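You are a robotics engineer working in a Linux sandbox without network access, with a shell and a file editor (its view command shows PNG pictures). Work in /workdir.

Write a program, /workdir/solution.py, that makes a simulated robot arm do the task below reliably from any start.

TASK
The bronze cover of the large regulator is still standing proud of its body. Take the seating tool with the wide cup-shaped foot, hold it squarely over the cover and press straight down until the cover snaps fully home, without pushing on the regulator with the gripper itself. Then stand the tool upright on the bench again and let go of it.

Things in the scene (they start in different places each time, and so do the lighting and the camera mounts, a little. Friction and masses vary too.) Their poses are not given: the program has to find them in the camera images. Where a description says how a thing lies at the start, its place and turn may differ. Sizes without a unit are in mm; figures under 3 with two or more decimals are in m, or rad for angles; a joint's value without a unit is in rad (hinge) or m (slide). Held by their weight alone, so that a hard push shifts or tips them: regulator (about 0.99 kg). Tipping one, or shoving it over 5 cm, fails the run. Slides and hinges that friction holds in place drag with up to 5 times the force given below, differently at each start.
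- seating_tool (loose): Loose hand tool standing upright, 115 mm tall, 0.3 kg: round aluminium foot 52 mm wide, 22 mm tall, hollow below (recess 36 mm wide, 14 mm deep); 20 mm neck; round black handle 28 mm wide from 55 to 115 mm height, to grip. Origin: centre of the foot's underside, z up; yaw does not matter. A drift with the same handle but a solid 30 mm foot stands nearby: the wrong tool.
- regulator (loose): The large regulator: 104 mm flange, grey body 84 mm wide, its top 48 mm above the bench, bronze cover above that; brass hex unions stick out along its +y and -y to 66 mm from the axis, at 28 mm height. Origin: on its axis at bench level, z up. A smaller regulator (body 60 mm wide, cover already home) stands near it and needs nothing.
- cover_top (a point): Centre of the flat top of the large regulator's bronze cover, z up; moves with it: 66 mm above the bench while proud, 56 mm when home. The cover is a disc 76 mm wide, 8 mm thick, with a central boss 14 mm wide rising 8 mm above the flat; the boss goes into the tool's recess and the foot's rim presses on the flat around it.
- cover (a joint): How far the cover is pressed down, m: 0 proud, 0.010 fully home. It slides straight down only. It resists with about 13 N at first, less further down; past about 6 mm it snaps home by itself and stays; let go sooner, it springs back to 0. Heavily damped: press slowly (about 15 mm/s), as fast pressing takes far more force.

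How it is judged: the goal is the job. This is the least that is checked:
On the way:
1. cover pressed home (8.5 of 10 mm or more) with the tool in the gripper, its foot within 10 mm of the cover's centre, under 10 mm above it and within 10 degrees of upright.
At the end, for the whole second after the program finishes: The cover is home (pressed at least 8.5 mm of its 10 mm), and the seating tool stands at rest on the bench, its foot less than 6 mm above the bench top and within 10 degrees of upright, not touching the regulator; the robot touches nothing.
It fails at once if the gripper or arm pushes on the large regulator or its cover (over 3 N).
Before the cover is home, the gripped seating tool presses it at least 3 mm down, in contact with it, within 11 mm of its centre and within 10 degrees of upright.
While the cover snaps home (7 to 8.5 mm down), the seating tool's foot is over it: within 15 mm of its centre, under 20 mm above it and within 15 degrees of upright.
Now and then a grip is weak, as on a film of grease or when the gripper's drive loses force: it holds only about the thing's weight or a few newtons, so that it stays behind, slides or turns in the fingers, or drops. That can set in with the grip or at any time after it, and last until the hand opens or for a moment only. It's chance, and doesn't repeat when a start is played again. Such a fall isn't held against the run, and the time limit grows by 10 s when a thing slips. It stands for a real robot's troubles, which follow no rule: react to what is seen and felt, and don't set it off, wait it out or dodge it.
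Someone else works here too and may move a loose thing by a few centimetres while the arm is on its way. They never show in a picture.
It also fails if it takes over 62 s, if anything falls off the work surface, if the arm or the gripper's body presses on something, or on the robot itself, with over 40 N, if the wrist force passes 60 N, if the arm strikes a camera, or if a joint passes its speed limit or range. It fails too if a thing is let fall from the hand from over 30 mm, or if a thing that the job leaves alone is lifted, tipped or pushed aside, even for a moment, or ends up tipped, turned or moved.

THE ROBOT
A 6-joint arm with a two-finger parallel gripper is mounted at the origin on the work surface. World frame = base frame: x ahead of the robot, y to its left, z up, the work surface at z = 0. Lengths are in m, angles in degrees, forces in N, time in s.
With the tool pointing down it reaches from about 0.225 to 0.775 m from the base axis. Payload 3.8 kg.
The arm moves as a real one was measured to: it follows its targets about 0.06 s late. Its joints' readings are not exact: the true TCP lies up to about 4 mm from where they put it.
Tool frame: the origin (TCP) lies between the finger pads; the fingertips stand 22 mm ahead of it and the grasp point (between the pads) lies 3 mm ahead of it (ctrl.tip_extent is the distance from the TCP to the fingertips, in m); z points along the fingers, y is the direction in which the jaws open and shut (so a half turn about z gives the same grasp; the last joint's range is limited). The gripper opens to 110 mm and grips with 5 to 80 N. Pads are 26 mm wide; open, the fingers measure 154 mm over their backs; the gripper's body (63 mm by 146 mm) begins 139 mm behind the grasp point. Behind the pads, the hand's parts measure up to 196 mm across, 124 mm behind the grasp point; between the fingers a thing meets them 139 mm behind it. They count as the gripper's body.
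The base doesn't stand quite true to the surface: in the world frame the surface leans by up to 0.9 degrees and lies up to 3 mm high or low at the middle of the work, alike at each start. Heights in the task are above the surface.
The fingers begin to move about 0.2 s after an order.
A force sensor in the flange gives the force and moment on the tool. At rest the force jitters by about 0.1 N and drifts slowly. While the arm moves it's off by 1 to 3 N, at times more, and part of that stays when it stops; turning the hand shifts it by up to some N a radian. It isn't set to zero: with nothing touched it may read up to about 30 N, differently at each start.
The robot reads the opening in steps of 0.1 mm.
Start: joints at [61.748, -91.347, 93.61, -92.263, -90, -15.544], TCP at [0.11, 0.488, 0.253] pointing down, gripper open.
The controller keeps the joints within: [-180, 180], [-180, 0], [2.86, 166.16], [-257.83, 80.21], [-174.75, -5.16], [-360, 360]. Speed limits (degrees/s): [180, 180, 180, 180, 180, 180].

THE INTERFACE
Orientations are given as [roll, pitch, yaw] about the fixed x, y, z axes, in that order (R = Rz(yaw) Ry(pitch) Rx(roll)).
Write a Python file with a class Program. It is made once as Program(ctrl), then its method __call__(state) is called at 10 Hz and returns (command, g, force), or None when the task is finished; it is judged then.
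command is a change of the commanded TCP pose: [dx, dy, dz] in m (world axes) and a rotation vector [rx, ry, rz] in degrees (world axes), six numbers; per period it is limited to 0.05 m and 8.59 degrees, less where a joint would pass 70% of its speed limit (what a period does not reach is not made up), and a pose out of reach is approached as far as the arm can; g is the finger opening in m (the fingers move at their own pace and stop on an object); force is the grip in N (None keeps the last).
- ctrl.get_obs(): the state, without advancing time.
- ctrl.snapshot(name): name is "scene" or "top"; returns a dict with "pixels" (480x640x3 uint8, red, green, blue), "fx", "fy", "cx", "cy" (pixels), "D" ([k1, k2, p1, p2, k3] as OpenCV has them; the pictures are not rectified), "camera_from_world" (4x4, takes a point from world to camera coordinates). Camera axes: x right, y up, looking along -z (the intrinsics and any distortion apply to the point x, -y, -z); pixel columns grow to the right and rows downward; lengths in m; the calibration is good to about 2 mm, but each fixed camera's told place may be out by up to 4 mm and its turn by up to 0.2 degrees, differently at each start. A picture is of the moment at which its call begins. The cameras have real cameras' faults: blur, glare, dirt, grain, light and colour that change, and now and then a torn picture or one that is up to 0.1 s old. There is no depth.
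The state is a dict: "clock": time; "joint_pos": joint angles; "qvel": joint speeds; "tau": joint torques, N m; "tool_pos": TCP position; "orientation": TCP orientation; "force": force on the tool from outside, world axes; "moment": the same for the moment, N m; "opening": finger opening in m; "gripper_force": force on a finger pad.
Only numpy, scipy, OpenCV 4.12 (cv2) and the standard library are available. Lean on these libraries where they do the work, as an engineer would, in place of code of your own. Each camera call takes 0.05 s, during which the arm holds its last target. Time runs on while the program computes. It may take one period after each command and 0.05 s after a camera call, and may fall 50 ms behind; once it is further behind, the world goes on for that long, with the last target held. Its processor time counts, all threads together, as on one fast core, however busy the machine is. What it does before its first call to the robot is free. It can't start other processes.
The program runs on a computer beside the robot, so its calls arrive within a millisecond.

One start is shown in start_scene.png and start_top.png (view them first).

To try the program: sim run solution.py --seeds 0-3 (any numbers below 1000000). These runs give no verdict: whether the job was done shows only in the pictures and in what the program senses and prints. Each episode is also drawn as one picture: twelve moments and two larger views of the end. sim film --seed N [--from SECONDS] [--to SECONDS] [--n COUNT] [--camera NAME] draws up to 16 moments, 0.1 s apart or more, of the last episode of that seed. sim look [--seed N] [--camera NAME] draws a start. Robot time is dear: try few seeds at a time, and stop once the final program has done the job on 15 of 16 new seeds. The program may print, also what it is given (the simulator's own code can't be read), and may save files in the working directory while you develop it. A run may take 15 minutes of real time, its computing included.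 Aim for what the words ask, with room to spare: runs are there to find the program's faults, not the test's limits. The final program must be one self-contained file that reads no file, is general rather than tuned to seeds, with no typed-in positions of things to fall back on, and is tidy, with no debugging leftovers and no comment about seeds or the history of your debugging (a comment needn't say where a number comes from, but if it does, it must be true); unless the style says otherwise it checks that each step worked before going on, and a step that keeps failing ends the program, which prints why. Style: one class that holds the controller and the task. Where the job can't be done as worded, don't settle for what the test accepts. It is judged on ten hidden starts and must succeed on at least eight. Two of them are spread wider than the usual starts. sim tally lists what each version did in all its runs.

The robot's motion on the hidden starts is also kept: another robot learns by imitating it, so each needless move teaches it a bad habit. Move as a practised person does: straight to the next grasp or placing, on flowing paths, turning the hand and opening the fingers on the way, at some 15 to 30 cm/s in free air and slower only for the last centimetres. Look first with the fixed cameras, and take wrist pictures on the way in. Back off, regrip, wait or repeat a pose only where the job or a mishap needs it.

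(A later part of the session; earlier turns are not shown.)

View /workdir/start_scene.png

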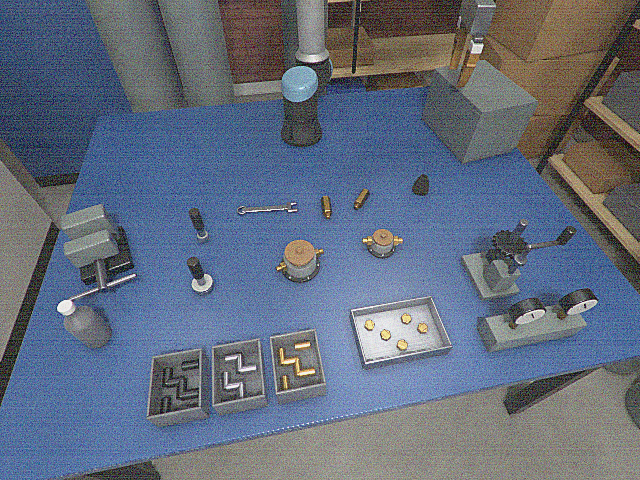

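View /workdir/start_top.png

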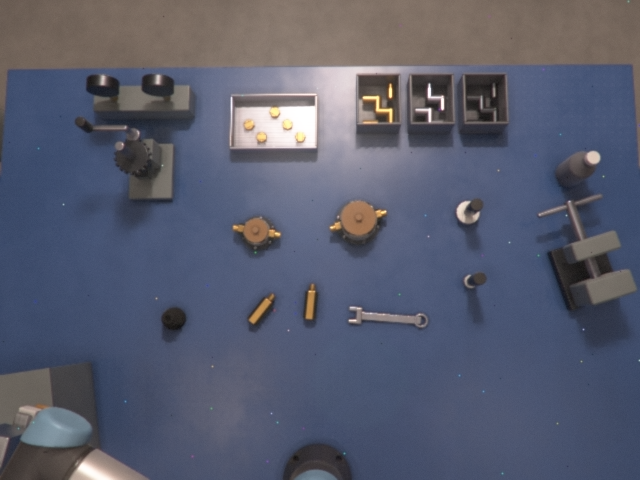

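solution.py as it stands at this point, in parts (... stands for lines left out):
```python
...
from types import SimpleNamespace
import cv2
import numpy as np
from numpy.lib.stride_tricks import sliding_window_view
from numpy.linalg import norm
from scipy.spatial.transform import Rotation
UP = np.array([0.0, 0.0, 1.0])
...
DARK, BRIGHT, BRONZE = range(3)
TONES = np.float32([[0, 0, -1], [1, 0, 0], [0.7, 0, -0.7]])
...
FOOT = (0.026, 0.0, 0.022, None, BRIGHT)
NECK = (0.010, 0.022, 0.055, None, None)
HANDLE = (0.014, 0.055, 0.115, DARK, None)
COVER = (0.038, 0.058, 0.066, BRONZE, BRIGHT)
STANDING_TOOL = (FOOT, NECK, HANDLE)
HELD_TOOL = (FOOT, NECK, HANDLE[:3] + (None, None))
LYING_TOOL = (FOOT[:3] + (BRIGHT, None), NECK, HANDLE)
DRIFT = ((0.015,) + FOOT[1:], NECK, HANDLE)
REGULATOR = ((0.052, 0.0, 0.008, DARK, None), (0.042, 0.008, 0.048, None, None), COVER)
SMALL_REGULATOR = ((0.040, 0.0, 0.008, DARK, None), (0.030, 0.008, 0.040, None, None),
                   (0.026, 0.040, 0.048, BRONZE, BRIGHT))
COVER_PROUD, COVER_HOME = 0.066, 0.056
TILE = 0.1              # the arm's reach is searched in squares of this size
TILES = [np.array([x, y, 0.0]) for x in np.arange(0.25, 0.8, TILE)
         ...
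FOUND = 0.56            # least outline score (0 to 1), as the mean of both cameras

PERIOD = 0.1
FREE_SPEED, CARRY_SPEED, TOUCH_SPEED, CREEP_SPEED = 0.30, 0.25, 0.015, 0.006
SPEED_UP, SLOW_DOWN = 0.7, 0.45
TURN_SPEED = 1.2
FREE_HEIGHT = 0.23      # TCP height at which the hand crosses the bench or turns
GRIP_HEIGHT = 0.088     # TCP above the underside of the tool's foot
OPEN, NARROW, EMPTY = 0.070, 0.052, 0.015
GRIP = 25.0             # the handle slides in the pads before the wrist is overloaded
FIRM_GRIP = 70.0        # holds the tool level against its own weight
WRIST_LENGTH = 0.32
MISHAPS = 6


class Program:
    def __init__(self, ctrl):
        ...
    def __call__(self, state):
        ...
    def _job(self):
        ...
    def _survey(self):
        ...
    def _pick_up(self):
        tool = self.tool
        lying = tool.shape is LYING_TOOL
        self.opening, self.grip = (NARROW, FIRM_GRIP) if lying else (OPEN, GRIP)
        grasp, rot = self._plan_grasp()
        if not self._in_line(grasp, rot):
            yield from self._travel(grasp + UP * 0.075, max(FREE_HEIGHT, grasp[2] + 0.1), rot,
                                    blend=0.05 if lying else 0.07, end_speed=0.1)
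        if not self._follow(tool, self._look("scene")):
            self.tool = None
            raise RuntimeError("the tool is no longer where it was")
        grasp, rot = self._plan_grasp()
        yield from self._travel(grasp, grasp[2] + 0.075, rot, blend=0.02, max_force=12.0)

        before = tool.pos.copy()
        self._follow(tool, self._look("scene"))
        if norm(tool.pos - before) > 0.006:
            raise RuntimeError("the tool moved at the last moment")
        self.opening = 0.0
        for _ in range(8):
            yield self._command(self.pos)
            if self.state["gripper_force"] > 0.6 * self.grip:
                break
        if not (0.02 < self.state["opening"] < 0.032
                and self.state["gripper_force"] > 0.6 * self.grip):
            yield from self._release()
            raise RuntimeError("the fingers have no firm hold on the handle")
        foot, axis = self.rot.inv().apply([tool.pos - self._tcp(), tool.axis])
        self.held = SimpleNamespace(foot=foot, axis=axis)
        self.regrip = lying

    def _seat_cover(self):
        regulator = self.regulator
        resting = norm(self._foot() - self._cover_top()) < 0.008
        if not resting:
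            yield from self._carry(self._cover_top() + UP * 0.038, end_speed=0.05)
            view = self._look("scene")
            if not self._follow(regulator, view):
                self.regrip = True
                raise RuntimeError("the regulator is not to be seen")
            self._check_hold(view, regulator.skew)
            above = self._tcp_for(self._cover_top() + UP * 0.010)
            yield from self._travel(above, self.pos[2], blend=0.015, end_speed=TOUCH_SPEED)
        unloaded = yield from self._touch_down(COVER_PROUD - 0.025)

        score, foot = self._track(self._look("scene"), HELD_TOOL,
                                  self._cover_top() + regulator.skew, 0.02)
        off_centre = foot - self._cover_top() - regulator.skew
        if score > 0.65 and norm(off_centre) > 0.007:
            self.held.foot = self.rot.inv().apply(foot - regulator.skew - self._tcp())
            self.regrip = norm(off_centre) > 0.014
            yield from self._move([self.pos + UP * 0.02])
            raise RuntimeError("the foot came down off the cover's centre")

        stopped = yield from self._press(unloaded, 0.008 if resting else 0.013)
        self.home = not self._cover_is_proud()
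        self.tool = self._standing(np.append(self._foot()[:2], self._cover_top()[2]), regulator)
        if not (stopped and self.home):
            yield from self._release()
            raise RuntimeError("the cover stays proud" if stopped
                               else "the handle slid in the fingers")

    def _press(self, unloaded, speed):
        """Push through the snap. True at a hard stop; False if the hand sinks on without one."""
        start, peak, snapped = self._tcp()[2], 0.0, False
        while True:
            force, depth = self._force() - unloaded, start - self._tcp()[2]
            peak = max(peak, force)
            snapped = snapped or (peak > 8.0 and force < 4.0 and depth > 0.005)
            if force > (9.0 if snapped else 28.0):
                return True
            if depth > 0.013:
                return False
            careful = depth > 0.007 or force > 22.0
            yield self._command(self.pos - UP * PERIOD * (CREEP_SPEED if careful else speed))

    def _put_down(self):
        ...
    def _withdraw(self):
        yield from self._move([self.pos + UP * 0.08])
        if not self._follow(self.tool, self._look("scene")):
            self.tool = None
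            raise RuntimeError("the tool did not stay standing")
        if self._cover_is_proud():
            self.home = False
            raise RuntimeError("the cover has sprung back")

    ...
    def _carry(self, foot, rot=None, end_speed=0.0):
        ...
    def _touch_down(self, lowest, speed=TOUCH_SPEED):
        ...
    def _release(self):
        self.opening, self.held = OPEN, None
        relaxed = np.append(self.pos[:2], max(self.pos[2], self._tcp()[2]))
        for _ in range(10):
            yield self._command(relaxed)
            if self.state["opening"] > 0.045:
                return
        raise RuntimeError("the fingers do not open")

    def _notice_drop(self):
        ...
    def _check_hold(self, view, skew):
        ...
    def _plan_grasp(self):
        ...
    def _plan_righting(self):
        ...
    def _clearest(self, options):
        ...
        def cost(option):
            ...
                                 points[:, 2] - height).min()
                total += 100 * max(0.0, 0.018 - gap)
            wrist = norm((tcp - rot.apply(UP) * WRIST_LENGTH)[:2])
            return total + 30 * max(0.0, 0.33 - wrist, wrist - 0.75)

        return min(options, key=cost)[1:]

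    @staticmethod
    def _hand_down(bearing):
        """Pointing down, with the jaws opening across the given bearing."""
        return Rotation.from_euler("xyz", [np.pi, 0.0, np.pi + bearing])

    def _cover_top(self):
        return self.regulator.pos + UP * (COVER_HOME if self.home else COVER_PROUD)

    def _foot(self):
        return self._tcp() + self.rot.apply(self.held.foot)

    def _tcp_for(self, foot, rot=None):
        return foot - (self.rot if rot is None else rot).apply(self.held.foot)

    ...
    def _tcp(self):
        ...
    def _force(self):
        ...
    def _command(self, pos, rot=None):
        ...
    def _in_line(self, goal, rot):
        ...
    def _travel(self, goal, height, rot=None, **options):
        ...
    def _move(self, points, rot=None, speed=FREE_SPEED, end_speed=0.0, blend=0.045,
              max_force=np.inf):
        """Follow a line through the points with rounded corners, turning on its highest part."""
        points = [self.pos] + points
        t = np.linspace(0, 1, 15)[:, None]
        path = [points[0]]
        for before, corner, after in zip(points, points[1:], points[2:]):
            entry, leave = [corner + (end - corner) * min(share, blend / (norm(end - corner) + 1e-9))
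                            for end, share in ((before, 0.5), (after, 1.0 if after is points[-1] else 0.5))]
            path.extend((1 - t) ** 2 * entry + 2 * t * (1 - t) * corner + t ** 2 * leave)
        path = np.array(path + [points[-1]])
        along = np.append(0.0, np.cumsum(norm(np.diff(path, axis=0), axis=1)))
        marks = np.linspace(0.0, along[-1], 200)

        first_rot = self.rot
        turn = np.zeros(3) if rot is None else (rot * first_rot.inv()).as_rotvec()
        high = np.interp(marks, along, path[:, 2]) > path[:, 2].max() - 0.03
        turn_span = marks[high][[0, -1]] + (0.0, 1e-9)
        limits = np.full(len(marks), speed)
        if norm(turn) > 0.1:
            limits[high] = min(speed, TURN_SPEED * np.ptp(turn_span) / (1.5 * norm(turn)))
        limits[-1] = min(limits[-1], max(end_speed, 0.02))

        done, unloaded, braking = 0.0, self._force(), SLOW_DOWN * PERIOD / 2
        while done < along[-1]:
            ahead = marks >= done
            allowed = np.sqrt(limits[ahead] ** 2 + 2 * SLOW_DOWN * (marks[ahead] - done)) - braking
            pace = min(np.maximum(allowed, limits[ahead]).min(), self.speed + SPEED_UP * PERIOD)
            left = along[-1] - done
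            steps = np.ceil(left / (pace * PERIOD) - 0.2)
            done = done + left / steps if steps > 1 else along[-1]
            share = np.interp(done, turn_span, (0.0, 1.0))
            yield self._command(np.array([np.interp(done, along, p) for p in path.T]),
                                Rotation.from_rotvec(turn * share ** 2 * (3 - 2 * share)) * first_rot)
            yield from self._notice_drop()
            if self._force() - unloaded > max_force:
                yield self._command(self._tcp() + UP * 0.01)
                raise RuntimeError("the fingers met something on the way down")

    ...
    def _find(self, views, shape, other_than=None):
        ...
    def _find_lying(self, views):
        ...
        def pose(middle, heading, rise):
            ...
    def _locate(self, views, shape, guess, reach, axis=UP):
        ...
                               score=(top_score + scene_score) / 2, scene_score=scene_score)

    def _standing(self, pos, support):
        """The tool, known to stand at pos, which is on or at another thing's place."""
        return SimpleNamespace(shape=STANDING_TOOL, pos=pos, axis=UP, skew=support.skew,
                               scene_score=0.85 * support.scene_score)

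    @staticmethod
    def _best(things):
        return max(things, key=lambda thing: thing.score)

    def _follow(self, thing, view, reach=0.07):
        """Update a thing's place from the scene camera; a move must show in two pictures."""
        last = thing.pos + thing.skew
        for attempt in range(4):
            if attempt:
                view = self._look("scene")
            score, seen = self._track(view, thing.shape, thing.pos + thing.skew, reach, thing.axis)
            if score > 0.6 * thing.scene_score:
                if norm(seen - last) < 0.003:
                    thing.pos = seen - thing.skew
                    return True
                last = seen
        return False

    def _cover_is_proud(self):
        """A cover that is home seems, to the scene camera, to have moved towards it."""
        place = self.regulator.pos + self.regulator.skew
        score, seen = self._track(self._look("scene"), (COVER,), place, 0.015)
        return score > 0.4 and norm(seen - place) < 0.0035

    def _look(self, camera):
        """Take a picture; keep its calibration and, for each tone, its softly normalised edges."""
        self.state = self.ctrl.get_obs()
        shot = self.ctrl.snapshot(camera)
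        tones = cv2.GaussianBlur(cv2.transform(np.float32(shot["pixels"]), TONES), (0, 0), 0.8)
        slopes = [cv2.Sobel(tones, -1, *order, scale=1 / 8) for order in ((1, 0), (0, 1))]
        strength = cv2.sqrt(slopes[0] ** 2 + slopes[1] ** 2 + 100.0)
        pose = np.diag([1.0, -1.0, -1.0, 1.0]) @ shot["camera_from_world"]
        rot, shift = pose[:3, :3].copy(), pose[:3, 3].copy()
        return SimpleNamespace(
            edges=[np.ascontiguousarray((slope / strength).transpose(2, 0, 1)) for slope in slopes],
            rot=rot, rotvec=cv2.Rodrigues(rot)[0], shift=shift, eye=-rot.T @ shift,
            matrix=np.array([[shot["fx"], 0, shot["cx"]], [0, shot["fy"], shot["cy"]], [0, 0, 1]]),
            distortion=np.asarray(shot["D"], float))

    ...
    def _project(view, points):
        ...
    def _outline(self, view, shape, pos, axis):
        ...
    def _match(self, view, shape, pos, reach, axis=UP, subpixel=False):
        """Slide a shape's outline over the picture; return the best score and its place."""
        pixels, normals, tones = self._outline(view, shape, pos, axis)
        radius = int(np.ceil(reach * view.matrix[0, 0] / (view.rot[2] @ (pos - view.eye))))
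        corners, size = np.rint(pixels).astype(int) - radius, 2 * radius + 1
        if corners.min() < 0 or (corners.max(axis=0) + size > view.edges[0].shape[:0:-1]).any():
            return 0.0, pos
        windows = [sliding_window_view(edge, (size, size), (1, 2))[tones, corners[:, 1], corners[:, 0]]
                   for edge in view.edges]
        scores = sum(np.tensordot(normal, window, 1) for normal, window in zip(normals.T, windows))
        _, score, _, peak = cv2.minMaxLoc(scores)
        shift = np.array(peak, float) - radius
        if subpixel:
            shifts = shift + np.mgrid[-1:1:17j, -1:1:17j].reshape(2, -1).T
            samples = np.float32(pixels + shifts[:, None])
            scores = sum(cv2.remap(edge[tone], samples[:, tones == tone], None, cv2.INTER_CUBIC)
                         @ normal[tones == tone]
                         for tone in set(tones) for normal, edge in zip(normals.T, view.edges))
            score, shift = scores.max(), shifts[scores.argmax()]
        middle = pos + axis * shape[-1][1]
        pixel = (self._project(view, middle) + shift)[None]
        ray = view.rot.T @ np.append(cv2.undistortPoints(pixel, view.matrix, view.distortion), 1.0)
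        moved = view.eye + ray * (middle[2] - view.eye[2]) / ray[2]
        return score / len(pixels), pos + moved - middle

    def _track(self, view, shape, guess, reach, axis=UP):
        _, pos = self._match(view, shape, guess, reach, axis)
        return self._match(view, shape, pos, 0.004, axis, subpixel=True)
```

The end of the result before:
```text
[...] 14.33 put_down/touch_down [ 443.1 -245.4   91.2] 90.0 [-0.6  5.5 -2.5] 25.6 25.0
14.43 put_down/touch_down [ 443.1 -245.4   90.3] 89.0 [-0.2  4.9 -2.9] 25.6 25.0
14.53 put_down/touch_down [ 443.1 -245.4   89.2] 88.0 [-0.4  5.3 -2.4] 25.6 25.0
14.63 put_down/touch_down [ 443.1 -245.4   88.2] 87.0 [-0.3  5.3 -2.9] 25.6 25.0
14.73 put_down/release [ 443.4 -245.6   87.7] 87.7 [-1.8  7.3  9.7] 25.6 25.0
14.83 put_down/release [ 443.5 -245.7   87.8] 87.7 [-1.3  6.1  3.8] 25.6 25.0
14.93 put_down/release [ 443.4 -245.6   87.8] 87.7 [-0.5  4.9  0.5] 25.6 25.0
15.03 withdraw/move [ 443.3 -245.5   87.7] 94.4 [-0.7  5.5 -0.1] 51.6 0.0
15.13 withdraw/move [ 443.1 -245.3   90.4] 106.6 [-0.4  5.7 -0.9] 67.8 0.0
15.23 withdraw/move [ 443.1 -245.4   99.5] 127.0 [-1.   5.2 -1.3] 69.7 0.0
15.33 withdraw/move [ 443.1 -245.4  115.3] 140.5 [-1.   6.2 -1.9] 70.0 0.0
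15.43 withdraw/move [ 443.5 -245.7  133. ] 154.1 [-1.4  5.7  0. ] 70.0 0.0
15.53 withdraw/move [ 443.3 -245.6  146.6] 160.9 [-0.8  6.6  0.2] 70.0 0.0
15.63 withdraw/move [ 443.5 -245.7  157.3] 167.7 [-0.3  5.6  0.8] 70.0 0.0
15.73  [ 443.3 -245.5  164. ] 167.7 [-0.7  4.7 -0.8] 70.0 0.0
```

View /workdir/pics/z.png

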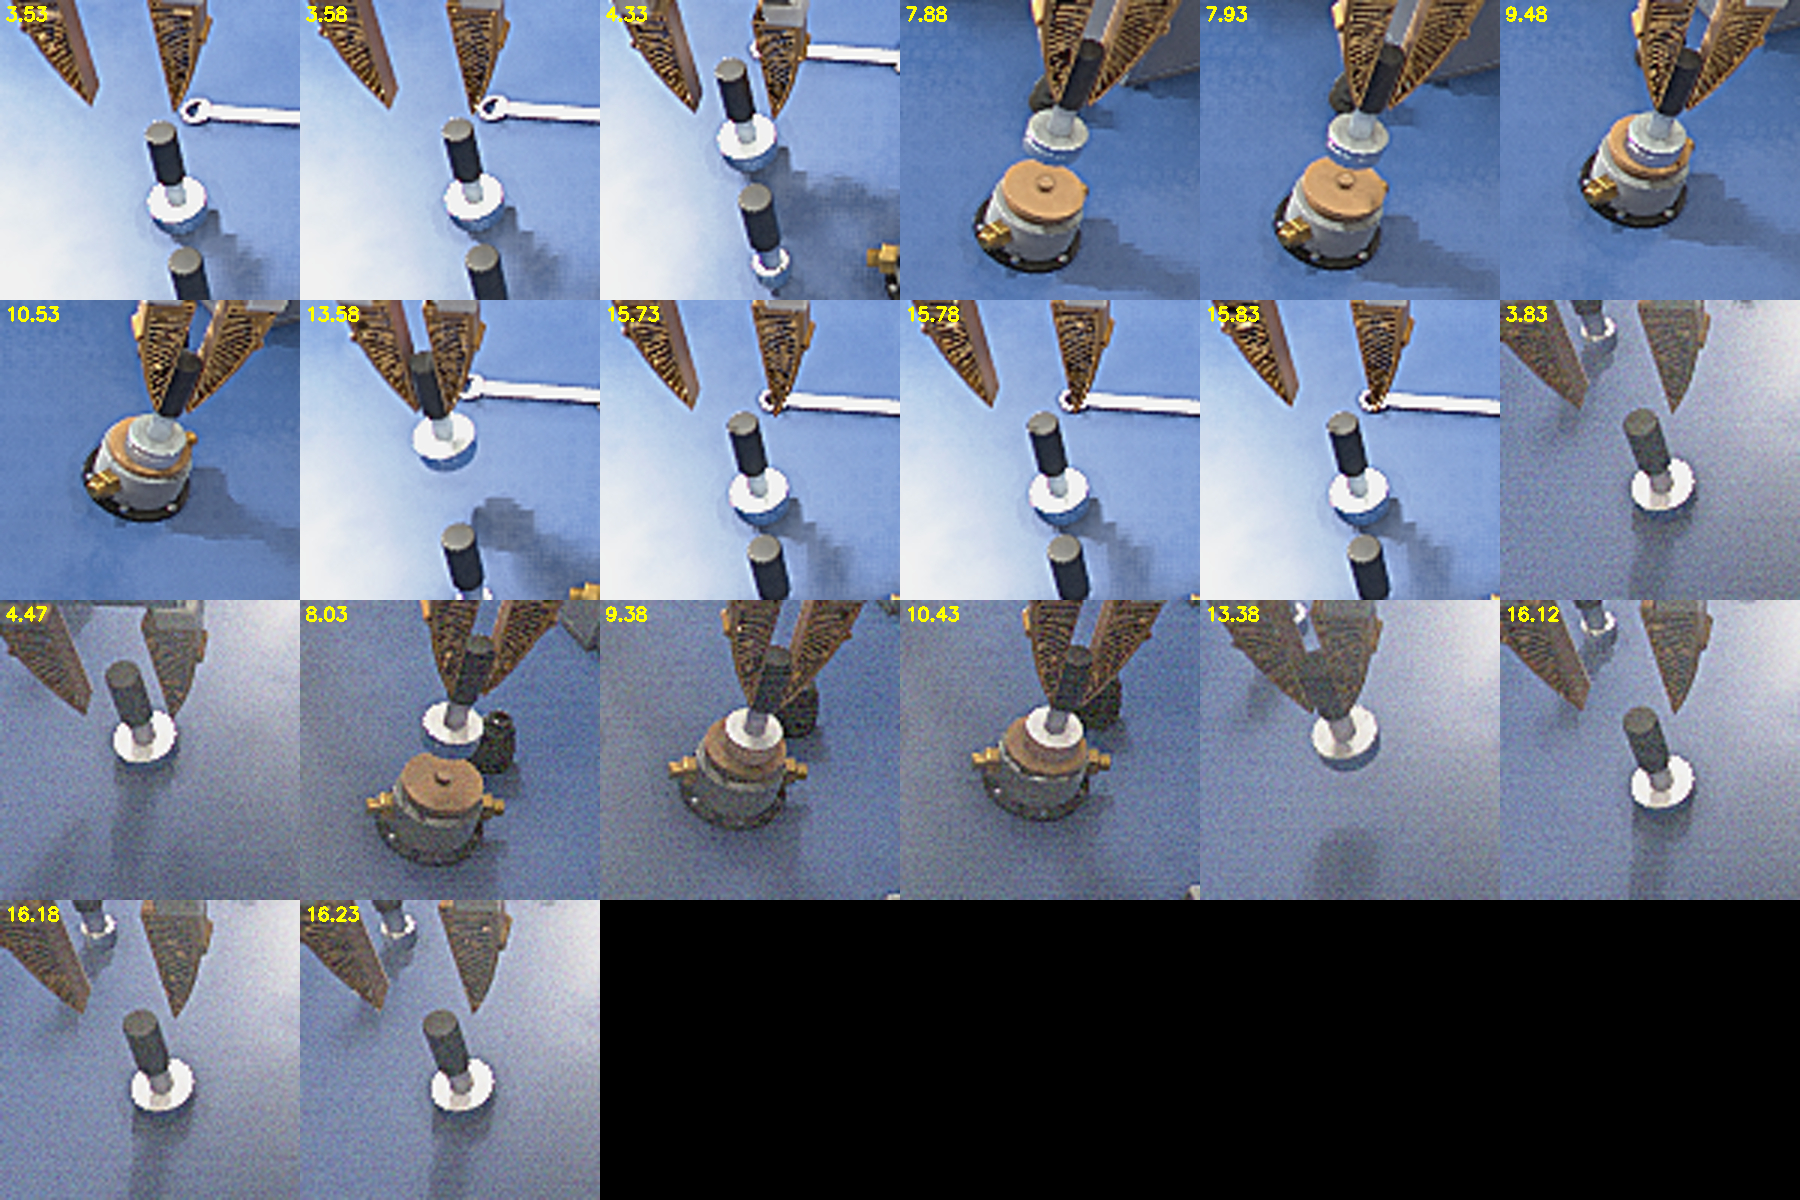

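```bash
cd /workdir; python3 - <<'E'
s=open('solution.py').read()
s=s.replace('''        slopes = [cv2.Sobel(tones, -1, *order, scale=1 / 8) for order in ((1, 0), (0, 1))]
        strength = cv2.sqrt(slopes[0] ** 2 + slopes[1] ** 2 + 100.0)
''','''        slopes = np.array([cv2.split(cv2.Sobel(tones, -1, *order, scale=1 / 8))
                           for order in ((1, 0), (0, 1))])
        edges = slopes / np.sqrt(slopes[0] ** 2 + slopes[1] ** 2 + 100.0)
''')
s=s.replace('''            edges=[np.ascontiguousarray((slope / strength).transpose(2, 0, 1)) for slope in slopes],
''','''            slopes=slopes, edges=edges,
''')
s=s.replace('''cv2.remap(edge[tone],''','cv2.remap(slope[tone],').replace('''for normal, edge in zip(normals.T, view.edges))
            score, shift = scores.max(), shifts[scores.argmax()]''','''for normal, slope in zip(normals.T, view.slopes))
            shift = shifts[scores.argmax()]''')
open('sol_b.py','w').write(s)
E
cat > t3.py <<'E'
import pickle,glob,numpy as np,solution,sol_b
np.set_printoptions(precision=1,suppress=True)
class C:
    def get_obs(s): return s.p[2]
    def snapshot(s,n): return s.p[3]
for f in sorted(glob.glob('data/r_*')):
  log,pics=pickle.load(open(f,'rb'));print(f)
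  for M in (solution,sol_b):
    c=C();P=M.Program(c);V=[]
    for p in pics: c.p=p;V.append(P._look(p[1]))
    r=P._find(V[:2],M.REGULATOR);o=r.pos+r.skew;e=(V[1].eye-o);k=(e[2]-.06)/np.hypot(*e[:2]);e=e[:2]/np.hypot(*e[:2])
    for sh in (M.REGULATOR,(M.COVER,)):
        print('  ',M.__name__[:5],len(sh),' '.join('%.2f:%5.1f'%(a,(p-o)[:2]@e*(k if len(sh)==1 else 1)) for a,p in (P._track(v,sh,o,.03) for v in V[1:])),r.skew*1e3)
E
OMP_NUM_THREADS=1 python3 t3.py
```

```text
data/r_13344.pkl
   solut 3 0.94:  0.0 0.91:  0.0 0.90:  0.0 0.66:  0.0 0.77:  0.0 0.74:  0.0 0.89:  0.0 0.89:  0.0 0.90:  0.0 [-4.4 -0.3  0. ]
   solut 1 0.96:  0.0 0.95:  0.0 0.96:  0.0 0.59:  0.0 0.76:  0.0 0.74:  0.0 0.95:  0.0 0.95:  0.0 0.96:  0.0 [-4.4 -0.3  0. ]
   sol_b 3 0.88:  0.0 0.85:  0.0 0.85:  0.0 0.62:  0.0 0.72: -0.0 0.68:  0.0 0.82:  0.0 0.84:  0.0 0.84:  0.0 [-2.8 -0.9  0. ]
   sol_b 1 0.91:  0.0 0.89: -0.0 0.90: -0.0 0.55:  0.0 0.69: -0.0 0.69:  0.0 0.91:  0.0 0.91:  0.0 0.92:  0.0 [-2.8 -0.9  0. ]
data/r_13865.pkl
   solut 3 0.90:  0.0 0.88:  0.0 0.87:  0.0 0.69:  0.0 0.79:  0.0 0.74:  0.0 0.86:  0.0 0.82:  0.0 0.83:  0.0 [-4.1  0.8  0. ]
   solut 1 0.96: -0.0 0.93: -0.0 0.92: -0.0 0.65: -0.0 0.79: -0.0 0.75:  0.0 0.91:  0.0 0.88:  0.0 0.89:  0.0 [-4.1  0.8  0. ]
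   sol_b 3 0.85:  0.0 0.84:  0.0 0.82:  0.0 0.64:  0.0 0.75: -0.0 0.68:  0.0 0.81:  0.0 0.77:  0.0 0.79:  0.0 [-2.9  0.6  0. ]
   sol_b 1 0.91: -0.0 0.87: -0.0 0.85: -0.0 0.62: -0.0 0.74: -0.0 0.71:  0.0 0.89:  0.0 0.85:  0.0 0.87:  0.0 [-2.9  0.6  0. ]
data/r_14857.pkl
   solut 3 0.92:  0.0 0.92: -0.0 0.92:  0.0 0.92:  0.0 0.75: -0.0 0.76:  0.0 0.70:  0.0 0.91:  0.0 0.90:  0.0 0.90:  0.0 [-1.9  2.2 -0. ]
   solut 1 0.96:  0.0 0.96:  0.0 0.97:  0.0 0.96:  0.0 0.73: -0.0 0.73:  0.0 0.69:  0.0 0.97:  0.0 0.97:  0.0 0.97:  0.0 [-1.9  2.2 -0. ]
   sol_b 3 0.89: -0.0 0.89: -0.0 0.89: -0.0 0.89: -0.0 0.71: -0.0 0.71: -0.0 0.66:  0.0 0.87:  0.0 0.87:  0.0 0.87:  0.0 [-1.2  1.7  0. ]
   sol_b 1 0.93: -0.0 0.93: -0.0 0.93: -0.0 0.93: -0.0 0.69: -0.0 0.68:  0.0 0.67:  0.0 0.93:  0.0 0.93:  0.0 0.93:  0.0 [-1.2  1.7  0. ]
data/r_16371.pkl
   solut 3 0.96:  0.0 0.96:  0.0 0.96:  0.0 0.96:  0.0 0.94:  0.0 0.80:  0.0 0.86:  0.0 0.69:  0.0 0.84:  0.0 0.84:  0.0 0.84:  0.0 0.84:  0.0 [ 4.3 -0.5  0. ]
   solut 1 0.96:  0.0 0.95:  0.0 0.95:  0.0 0.95:  0.0 0.92:  0.0 0.74:  0.0 0.82:  0.0 0.77:  0.0 0.91:  0.0 0.92:  0.0 0.92:  0.0 0.92:  0.0 [ 4.3 -0.5  0. ]
   sol_b 3 0.93:  0.0 0.93:  0.0 0.93:  0.0 0.93:  0.0 0.91:  0.0 0.79:  0.0 0.85: -0.0 0.68:  0.0 0.79:  0.0 0.79:  0.0 0.79:  0.0 0.79:  0.0 [ 5.7 -0.9  0. ]
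   sol_b 1 0.93:  0.0 0.92:  0.0 0.92:  0.0 0.93:  0.0 0.90:  0.0 0.72:  0.0 0.81: -0.0 0.73:  0.0 0.88:  0.0 0.89:  0.0 0.90:  0.0 0.90:  0.0 [ 5.7 -0.9  0. ]
data/r_78625.pkl
   solut 3 0.91: -0.0 0.91: -0.0 0.91: -0.0 0.70: -0.0 0.77: -0.0 0.70:  0.0 0.84:  0.0 0.84:  0.0 0.85:  0.0 [-3.9  1.7  0. ]
   solut 1 0.96:  0.0 0.95:  0.0 0.96:  0.0 0.65:  0.0 0.75:  0.0 0.77:  0.0 0.94:  0.0 0.94:  0.0 0.94:  0.0 [-3.9  1.7  0. ]
   sol_b 3 0.88:  0.0 0.88:  0.0 0.88:  0.0 0.69:  0.0 0.75:  0.0 0.67:  0.0 0.82:  0.0 0.82:  0.0 0.82:  0.0 [-3.9  1.7  0. ]
   sol_b 1 0.92:  0.0 0.91:  0.0 0.91:  0.0 0.63:  0.0 0.72:  0.0 0.70:  0.0 0.90:  0.0 0.89:  0.0 0.90:  0.0 [-3.9  1.7  0. ]
data/r_97946.pkl
   solut 3 0.87:  0.0 0.88: -0.0 0.89:  0.0 0.79:  0.0 0.63:  0.0 0.67:  0.0 0.83:  0.0 0.85:  0.0 0.85:  0.0 0.86:  0.0 [-2.9 -0.1 -0. ]
   solut 1 0.93: -0.0 0.94: -0.0 0.94: -0.0 0.79:  0.0 0.58: -0.0 0.68:  0.0 0.93:  0.0 0.94:  0.0 0.93:  0.0 0.94:  0.0 [-2.9 -0.1 -0. ]
   sol_b 3 0.83:  0.0 0.84:  0.0 0.85: -0.0 0.77:  0.0 0.62: -0.0 0.64:  0.0 0.79:  0.0 0.80:  0.0 0.81:  0.0 0.81:  0.0 [-1.9 -0.5  0. ]
   sol_b 1 0.89: -0.0 0.90: -0.0 0.91: -0.0 0.77:  0.0 0.56: -0.0 0.65:  0.0 0.90:  0.0 0.90:  0.0 0.90:  0.0 0.90:  0.0 [-1.9 -0.5  0. ]
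```

```bash
cd /workdir; sed -i 's/(p-o)\[:2\]@e\*/1e3*(p-o)[:2]@e*/; s/%.2f:%5.1f.%(a,/%5.1f'"'"'%(/' t3.py; OMP_NUM_THREADS=1 python3 t3.py
```

```text
data/r_13344.pkl
   solut 3   0.5   0.5   0.5   1.0   0.9   9.0   8.9   9.4   9.0 [-4.4 -0.3  0. ]
   solut 1   0.5   0.6   0.5   2.1   1.0  10.8  10.8  10.8  11.3 [-4.4 -0.3  0. ]
   sol_b 3   0.0   0.0   0.0   0.5  -0.5   3.8   8.4   8.4   8.5 [-2.8 -0.9  0. ]
   sol_b 1   0.0  -0.5  -0.5   1.1  -1.6   8.2   9.8   9.8   9.8 [-2.8 -0.9  0. ]
data/r_13865.pkl
   solut 3   0.0   0.0   0.3   0.0   0.4   7.0   7.0   7.4   7.4 [-4.1  0.8  0. ]
   solut 1  -0.3  -0.2  -0.2  -0.8  -0.2   9.2  10.1  10.6  10.6 [-4.1  0.8  0. ]
   sol_b 3   0.0   0.0   0.0   0.1  -0.3   4.6   7.5   7.5   7.5 [-2.9  0.6  0. ]
   sol_b 1  -0.1  -0.1  -0.1  -0.6  -1.1   7.9   9.9   9.9   9.9 [-2.9  0.6  0. ]
data/r_14857.pkl
   solut 3   0.4  -0.0   0.4   0.4  -0.0   2.2   5.6   5.2   5.2   5.2 [-1.9  2.2 -0. ]
   solut 1   0.1   0.1   0.1   0.1  -0.5   3.3  10.4   9.2   9.2   9.2 [-1.9  2.2 -0. ]
   sol_b 3  -0.0  -0.0  -0.0  -0.0  -0.0  -0.0   3.7   6.0   5.6   5.6 [-1.2  1.7  0. ]
   sol_b 1  -0.0  -0.0  -0.0  -0.0  -0.0   0.6   8.3   9.4   9.4   9.4 [-1.2  1.7  0. ]
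data/r_16371.pkl
   solut 3   0.2   0.3   0.3   0.3   3.0   5.9   2.1   9.8   8.8   8.8   8.8   8.8 [ 4.3 -0.5  0. ]
   solut 1   0.4   0.0   0.0   0.0   3.0   6.0   2.3  11.6  10.0  10.0  10.1  10.1 [ 4.3 -0.5  0. ]
   sol_b 3   0.0   0.0   0.0   0.0   0.6   0.0  -0.6   8.5  10.4  10.4  10.4  10.4 [ 5.7 -0.9  0. ]
   sol_b 1   0.5   0.3   0.5   0.3   1.5   1.1  -0.1   8.9  10.1  10.1  10.3  10.1 [ 5.7 -0.9  0. ]
data/r_78625.pkl
   solut 3  -0.0  -0.0  -0.0  -0.0  -0.0   6.1   5.6   5.6   5.6 [-3.9  1.7  0. ]
   solut 1   0.3   0.3   0.3   0.2   0.2   9.4   8.4   8.4   8.4 [-3.9  1.7  0. ]
   sol_b 3   0.0   0.0   0.0   0.4   0.0   5.6   7.8   7.8   7.8 [-3.9  1.7  0. ]
   sol_b 1   0.0   0.0   0.0   0.6   0.1   9.3   9.7   9.7   9.7 [-3.9  1.7  0. ]
data/r_97946.pkl
   solut 3   0.0  -0.1   0.0   1.6   0.5   7.0   7.8   8.2   8.2   8.2 [-2.9 -0.1 -0. ]
   solut 1  -1.1  -1.1  -1.1   1.2  -1.1   8.5   9.0   9.0   9.0   9.0 [-2.9 -0.1 -0. ]
   sol_b 3   0.0   0.0  -0.3   0.6  -0.5   5.1   9.3   9.3   9.8   9.3 [-1.9 -0.5  0. ]
   sol_b 1  -0.5  -0.5  -0.5   0.6  -2.5   7.4   9.6   9.6  10.0   9.6 [-1.9 -0.5  0. ]
```

```bash
cd /workdir; cat > ed.py <<'E'
def edit(pairs,src='solution.py'):
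    s=open(src).read()
    for a,b in pairs:
        if isinstance(a,tuple):
            i=s.index(a[0]);j=s.index(a[1],i);s=s[:i]+b+s[j:]
        else:
            assert s.count(a)==1,(s.count(a),a);s=s.replace(a,b)
    open('solution.py','w').write(s);open('dev.py','w').write(s+open('devtail.py').read())
E
python3 - <<'E'
from ed import edit
edit([
(("            scores = sum(cv2.remap(slope","        middle = pos + axis"),'''            shift = shifts[self._contrast(view.slopes, samples, normals, tones).argmax()]
            score = self._contrast(view.edges, np.float32([pixels + shift]), normals, tones)[0]
'''),
("    def _track(self,",'''    @staticmethod
    def _contrast(gradients, outlines, normals, tones):
        """For each placing of an outline, the sum of the gradients along its normals."""
        return sum(cv2.remap(gradient[tone], outlines[:, tones == tone], None, cv2.INTER_CUBIC)
                   @ normal[tones == tone]
                   for tone in set(tones) for normal, gradient in zip(normals.T, gradients))

    def _track(self,'''),
(("    def _cover_is_proud","    def _look"),'''    def _cover_is_home(self, if_unseen):
        """Measure how far the cover has sunk, from its seeming shift towards the scene camera."""
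        place = self.regulator.pos + self.regulator.skew
        score, seen = self._track(self._look("scene"), (COVER,), place, 0.02)
        sight = self.eye - place - UP * COVER_PROUD
        sunk = sight[2] * ((seen - place)[:2] @ sight[:2]) / (sight[:2] @ sight[:2])
        return sunk > 0.005 if score > 0.4 else if_unseen

'''),
("self.home = not self._cover_is_proud()","self.home = self._cover_is_home(if_unseen=stopped)"),
("        if self._cover_is_proud():","        if not self._cover_is_home(if_unseen=True):"),
(("        done, unloaded, braking","            share = np.interp"),'''        stops, pace, braking = [0.0], self.speed, SLOW_DOWN * PERIOD / 2
        while stops[-1] < along[-1]:
            ahead = marks >= stops[-1]
            allowed = np.sqrt(limits[ahead] ** 2 + 2 * SLOW_DOWN * (marks[ahead] - stops[-1]))
            pace = min(np.maximum(allowed - braking, limits[ahead]).min(), pace + SPEED_UP * PERIOD)
            stops.append(stops[-1] + pace * PERIOD)

        unloaded = self._force()
        for stop in stops[1:]:
            done = stop * along[-1] / stops[-1]
'''),
(('''            view = self._look("scene")
            if not self._follow(regulator''',"            above = "),'''            view = self._look("scene")
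            self._check_hold(view, regulator.skew)
            if not self._follow(regulator, view):
                raise RuntimeError("the regulator is not to be seen")
'''),
(('''
        score, foot = self._track(self._look("scene"), HELD''',"        stopped = yield"),'''        yield from self._check_centred()
'''),
("    def _press(self",'''    def _check_centred(self):
        """With the foot touching the cover, fail and lift it clear unless it is in the middle."""
        regulator, aim = self.regulator, self._cover_top()
        view = self._look("scene")
        self._follow(regulator, view)
        if norm(self._cover_top() - aim) < 0.006:
            score, seen = self._track(view, HELD_TOOL, aim + regulator.skew, 0.02)
            foot = seen - regulator.skew
            if score < 0.65 or norm(foot - self._cover_top()) < 0.007:
                return
            self.held.foot = self.rot.inv().apply(foot - self._tcp())
            self.regrip = norm(foot - aim) > 0.014
        yield from self._move([self.pos + UP * 0.025], end_speed=0.1)
        raise RuntimeError("the foot came down off the cover's centre")

    def _press(self'''),
("OPEN, NARROW, EMPTY = 0.070, 0.052, 0.015","OPEN, NARROW, EMPTY = 0.085, 0.055, 0.015"),
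("self.opening, self.held = OPEN, None","self.opening, self.held = NARROW, None"),
("self._travel(grasp + UP * 0.075,","self._travel(grasp + UP * 0.07,"),
("grasp[2] + 0.075, rot","grasp[2] + 0.07, rot"),
("self._cover_top() + UP * 0.010)","self._cover_top() + UP * 0.009)"),
],'sol_b.py')
E
sim run dev.py --seeds 9-18 | grep -v drawn
```

```text
seed 9: ran (14.39 s, 0.14 s of it while the program computed)
  peaks (forces smoothed over 0.04 s; joint_speed as a share of its limit): {'wrist_N': 10.64, 'joint_speed': 0.32}; upsets: ['seating_tool was moved 22 mm at 3.5 s']
  printed:
    tag 607
    find 0.94 [ 499.4 -319.4]; find 0.85 [505.8 -99.7]; find 0.92 [ 413.4 -261.8]; 3.7 tool 0.96 [-19.  -10.8]; 3.8 tool 0.95 [-19.  -10.8]; 4.5 tool 0.96 [-0.  0.]; hold True [0.3 3.2 0. ]; 6.8 reg 0.71 [0. 0.]; 8.0 reg 0.80 [0. 0.]; 8.0 CENTRE 0.81 [0. 0.]; 9.1 cover 0.75 [ 7.2 -1.3]; hold True [ 0.1 -0.2  0. ]; 13.0 tool 0.96 [-0.7 -1.3]; 13.0 cover 0.92 [ 7.7 -1.1]; Done: the cover is home and the tool stands on the bench.
seed 10: ran (17.43 s, 0.13 s of it while the program computed)
  peaks (forces smoothed over 0.04 s; joint_speed as a share of its limit): {'wrist_N': 9.52, 'joint_speed': 0.31}
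  printed:
    tag 55149
    find 0.94 [ 510.3 -306.7]; find 0.82 [649.5 232.2]; find 0.88 [ 477.4 -207.3]; 3.7 tool 0.95 [-0.  0.]; 4.4 tool 0.95 [-0.  0.]; hold True [0.4 0.4 0. ]; 8.0 reg 0.58 [ 0.3 -0.5]; 9.6 reg 0.69 [-0.7  0.6]; 9.6 CENTRE 0.91 [-0.4 -0.1]; 10.6 cover 0.72 [ 4.9 -4.9]; hold True [-0.4  1.7  0. ]; 16.0 tool 0.96 [ 0.7 -0.6]; 16.1 cover 0.82 [ 5.9 -5.6]; Done: the cover is home and the tool stands on the bench.
seed 11: ran (15.93 s, 0.13 s of it while the program computed)
  peaks (forces smoothed over 0.04 s; joint_speed as a share of its limit): {'wrist_N': 12.72, 'joint_speed': 0.32}
  printed:
    tag 79427
    find 0.82 [ 492.4 -284. ]; find 0.80 [625.2 106. ]; find 0.80 [ 403.5 -273.1]; 3.6 tool 0.73 [-0.  0.]; 4.3 tool 0.78 [-0.  0.]; hold True [-1.4 -2.4  0. ]; 7.2 reg 0.73 [-0. -0.]; 8.7 reg 0.76 [ 0. -0.]; 8.7 CENTRE 0.87 [-0. -0.]; 9.8 cover 0.74 [ 5.8 -3.1]; hold True [-0.5  2.6  0. ]; 14.5 tool 0.72 [ 2.  -1.8]; 14.6 cover 0.89 [ 6.1 -3.5]; Done: the cover is home and the tool stands on the bench.
seed 12: ran (17.74 s, 0.14 s of it while the program computed)
  peaks (forces smoothed over 0.04 s; joint_speed as a share of its limit): {'wrist_N': 10.17, 'joint_speed': 0.34}
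  printed:
    tag 68604
    find 0.86 [ 517.3 -453.6]; find 0.82 [468.8 -65.6]; find 0.92 [ 547.7 -259.9]; 4.1 tool 0.94 [-0.  0.]; 4.8 tool 0.94 [-0.  0.]; hold True [0.3 2.1 0. ]; 7.8 reg 0.64 [-0. -0.]; 9.1 reg 0.75 [-0.4  0.1]; 9.1 CENTRE 0.92 [0.1 0.3]; 10.6 cover 0.76 [ 4.5 -0.1]; At 11.0 s, the handle slid in the fingers; trying again.
    11.1 tool 0.98 [-0.2  1.3]; 11.3 tool 0.98 [-0. -0.]; hold True [-0.7  1.3  0. ]; 16.3 tool 0.95 [-0.9 -0.4]; 16.4 cover 0.91 [ 8.9 -0.8]; Done: the cover is home and the tool stands on the bench.
seed 13: ran (16.37 s, 0.12 s of it while the program computed)
  peaks (forces smoothed over 0.04 s; joint_speed as a share of its limit): {'wrist_N': 9.74, 'joint_speed': 0.32}; upsets: ['seating_tool was moved 32 mm at 3.0 s']
  printed:
    tag 84572
    find 0.91 [ 518.4 -350.7]; find 0.77 [641.2   6. ]; find 0.87 [ 594.6 -253.3]; 3.8 tool 0.98 [-17.3 -26.7]; 3.9 tool 0.98 [-17.3 -26.7]; 4.6 tool 0.99 [-0.  0.]; hold True [0.7 2.1 0. ]; 7.7 reg 0.73 [0. 0.]; 9.1 reg 0.79 [0. 0.]; 9.1 CENTRE 0.89 [-0.1 -0.3]; 10.2 cover 0.74 [ 5.3 -1.8]; hold True [-0.  0.  0.]; 15.0 tool 0.98 [-0.8 -1.5]; 15.0 cover 0.93 [ 5.6 -1.8]; Done: the cover is home and the tool stands on the bench.
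seed 14: ran (12.82 s, 0.12 s of it while the program computed)
  peaks (forces smoothed over 0.04 s; joint_speed as a share of its limit): {'wrist_N': 12.75, 'joint_speed': 0.34}
  printed:
    tag 82932
    find 0.92 [ 405.8 -193.6]; find 0.80 [ 509.4 -142.3]; find 0.93 [ 615.7 -277.3]; 3.2 tool 0.98 [ 0. -0.]; 3.9 tool 0.96 [ 0. -0.]; hold True [-0.   3.4  0. ]; 5.6 reg 0.74 [ 0.4 -0.1]; 6.9 reg 0.81 [ 0. -0.]; 6.9 CENTRE 0.94 [-0.4  0. ]; 7.9 cover 0.69 [ 6.5 -0.5]; hold True [-0.   0.3  0. ]; 11.4 tool 0.98 [-0.1 -0.3]; 11.5 cover 0.93 [6.6 0.2]; Done: the cover is home and the tool stands on the bench.
seed 15: ran (17.94 s, 0.14 s of it while the program computed)
  peaks (forces smoothed over 0.04 s; joint_speed as a share of its limit): {'wrist_N': 12.4, 'joint_speed': 0.32}
  printed:
    tag 5680
    find 0.94 [ 550.4 -409. ]; find 0.79 [551.9 196.3]; find 0.91 [ 492.4 -264.8]; 4.0 tool 0.97 [0.1 0.3]; 4.7 tool 0.96 [-0.  0.]; hold True [-0.4 -0.7  0. ]; 8.5 reg 0.77 [ 0. -0.]; 10.0 reg 0.78 [-0.4  0.2]; 10.0 CENTRE 0.96 [-0.3  0.5]; 11.0 cover 0.79 [ 6.2 -4.3]; hold True [-0.3  0.7  0. ]; 16.5 tool 0.98 [0.8 0.3]; 16.6 cover 0.94 [ 7.4 -4.8]; Done: the cover is home and the tool stands on the bench.
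seed 16: ran (14.27 s, 0.12 s of it while the program computed)
  peaks (forces smoothed over 0.04 s; joint_speed as a share of its limit): {'wrist_N': 12.12, 'joint_speed': 0.28}; upsets: ['seating_tool was moved 20 mm at 2.8 s']
  printed:
    tag 55951
    find 0.93 [ 563.9 -231.2]; find 0.81 [475.  -60.7]; find 0.90 [ 632.2 -267. ]; 3.6 tool 0.96 [19.4 -4. ]; 3.7 tool 0.96 [19.7 -4. ]; 4.4 tool 0.93 [0. 0.]; hold True [-0.1 -0.8  0. ]; 6.7 reg 0.65 [ 0. -0.]; 7.8 reg 0.69 [-0.4  0.1]; 7.8 CENTRE 0.82 [1.4 0.4]; 8.9 cover 0.67 [ 7.7 -0.8]; hold True [-0.1  0.8  0. ]; 12.9 tool 0.95 [ 0.4 -0. ]; 12.9 cover 0.89 [ 8.5 -1.3]; Done: the cover is home and the tool stands on the bench.
seed 17: ran (17.22 s, 0.12 s of it while the program computed)
  peaks (forces smoothed over 0.04 s; joint_speed as a share of its limit): {'wrist_N': 10.51, 'joint_speed': 0.38}
  printed:
    tag 14755
    find 0.89 [ 420.  -364.3]; find 0.74 [596.6 182.4]; find 0.88 [ 575.9 -213.7]; 3.7 tool 0.98 [0. 0.]; 4.4 tool 0.99 [0. 0.]; hold True [0.7 1.  0. ]; 7.9 reg 0.52 [-0. -0.]; 9.5 reg 0.61 [-0. -0.]; 9.5 CENTRE 0.62 [ 0.1 -1.3]; 10.5 cover 0.55 [ 5.9 -3.6]; hold True [-0.2  0.5  0. ]; 15.8 tool 0.98 [-0.2 -1. ]; 15.9 cover 0.75 [ 6.6 -4.2]; Done: the cover is home and the tool stands on the bench.
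seed 18: ran (9.79 s, 0.14 s of it while the program computed)
  peaks (forces smoothed over 0.04 s; joint_speed as a share of its limit): {'wrist_N': 4.82, 'joint_speed': 0.25}; upsets: ['seating_tool was moved 35 mm at 3.1 s']
  printed:
    tag 90792
    find 0.89 [ 636.8 -149.6]; find 0.73 [540.3  -8.2]; find 0.85 [ 442.4 -287.2]; 3.5 tool 0.98 [30.8 16.4]; 3.6 tool 0.98 [30.8 16.4]; 4.3 tool 0.98 [0. 0.]; hold True [0.4 1.6 0. ]; 6.3 reg 0.39 [-0.5 -0.2]; 6.3 reg 0.41 [-0.5 -0.2]; 6.4 reg 0.41 [-0.9 -0.1]; 6.4 reg 0.39 [-0.4  0.1]; At 6.4 s, the regulator is not to be seen; trying again.
    hold True [0.2 0.7 0. ]; 6.7 reg 0.39 [-0.9 -0.1]; 6.7 reg 0.41 [-0.5 -0.2]; 6.8 reg 0.40 [-0.5 -0.2]; 6.8 reg 0.42 [-0.5 -0.2]; At 6.8 s, the regulator is not to be seen; trying again.
    hold True [-0.1 -0.4  0. ]; 7.1 reg 0.41 [-0.5 -0.2]; 7.1 reg 0.40 [-0.9 -0.1]; 7.2 reg 0.40 [-0.4  0.1]; 7.2 reg 0.41 [-0.9 -0.1]; At 7.2 s, the regulator is not to be seen; trying again.
    hold True [-0.1 -0.4  0. ]; 7.5 reg 0.42 [-0.5 -0.2]; 7.5 reg 0.40 [-0.4  0.1]; 7.6 reg 0.41 [-0.5 -0.2]; 7.6 reg 0.39 [-0.4  0.1]; At 7.6 s, the regulator is not to be seen; trying again.
    hold True [0.  0.2 0. ]; 7.9 reg 0.40 [-0.5 -0.2]; 7.9 reg 0.42 [-0.5 -0.2]; 8.0 reg 0.41 [-0.5 -0.2]; 8.0 reg 0.40 [-0.5 -0.2]; At 8.0 s, the regulator is not to be seen; trying again.
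    hold True [0.  0.2 0. ]; 8.3 reg 0.40 [-0.4  0.1]; 8.3 reg 0.41 [-0.5 -0.2]; 8.4 reg 0.40 [-0.4  0.1]; 8.4 reg 0.42 [-0.5 -0.2]; Giving up: the regulator is not to be seen.
10 run
```

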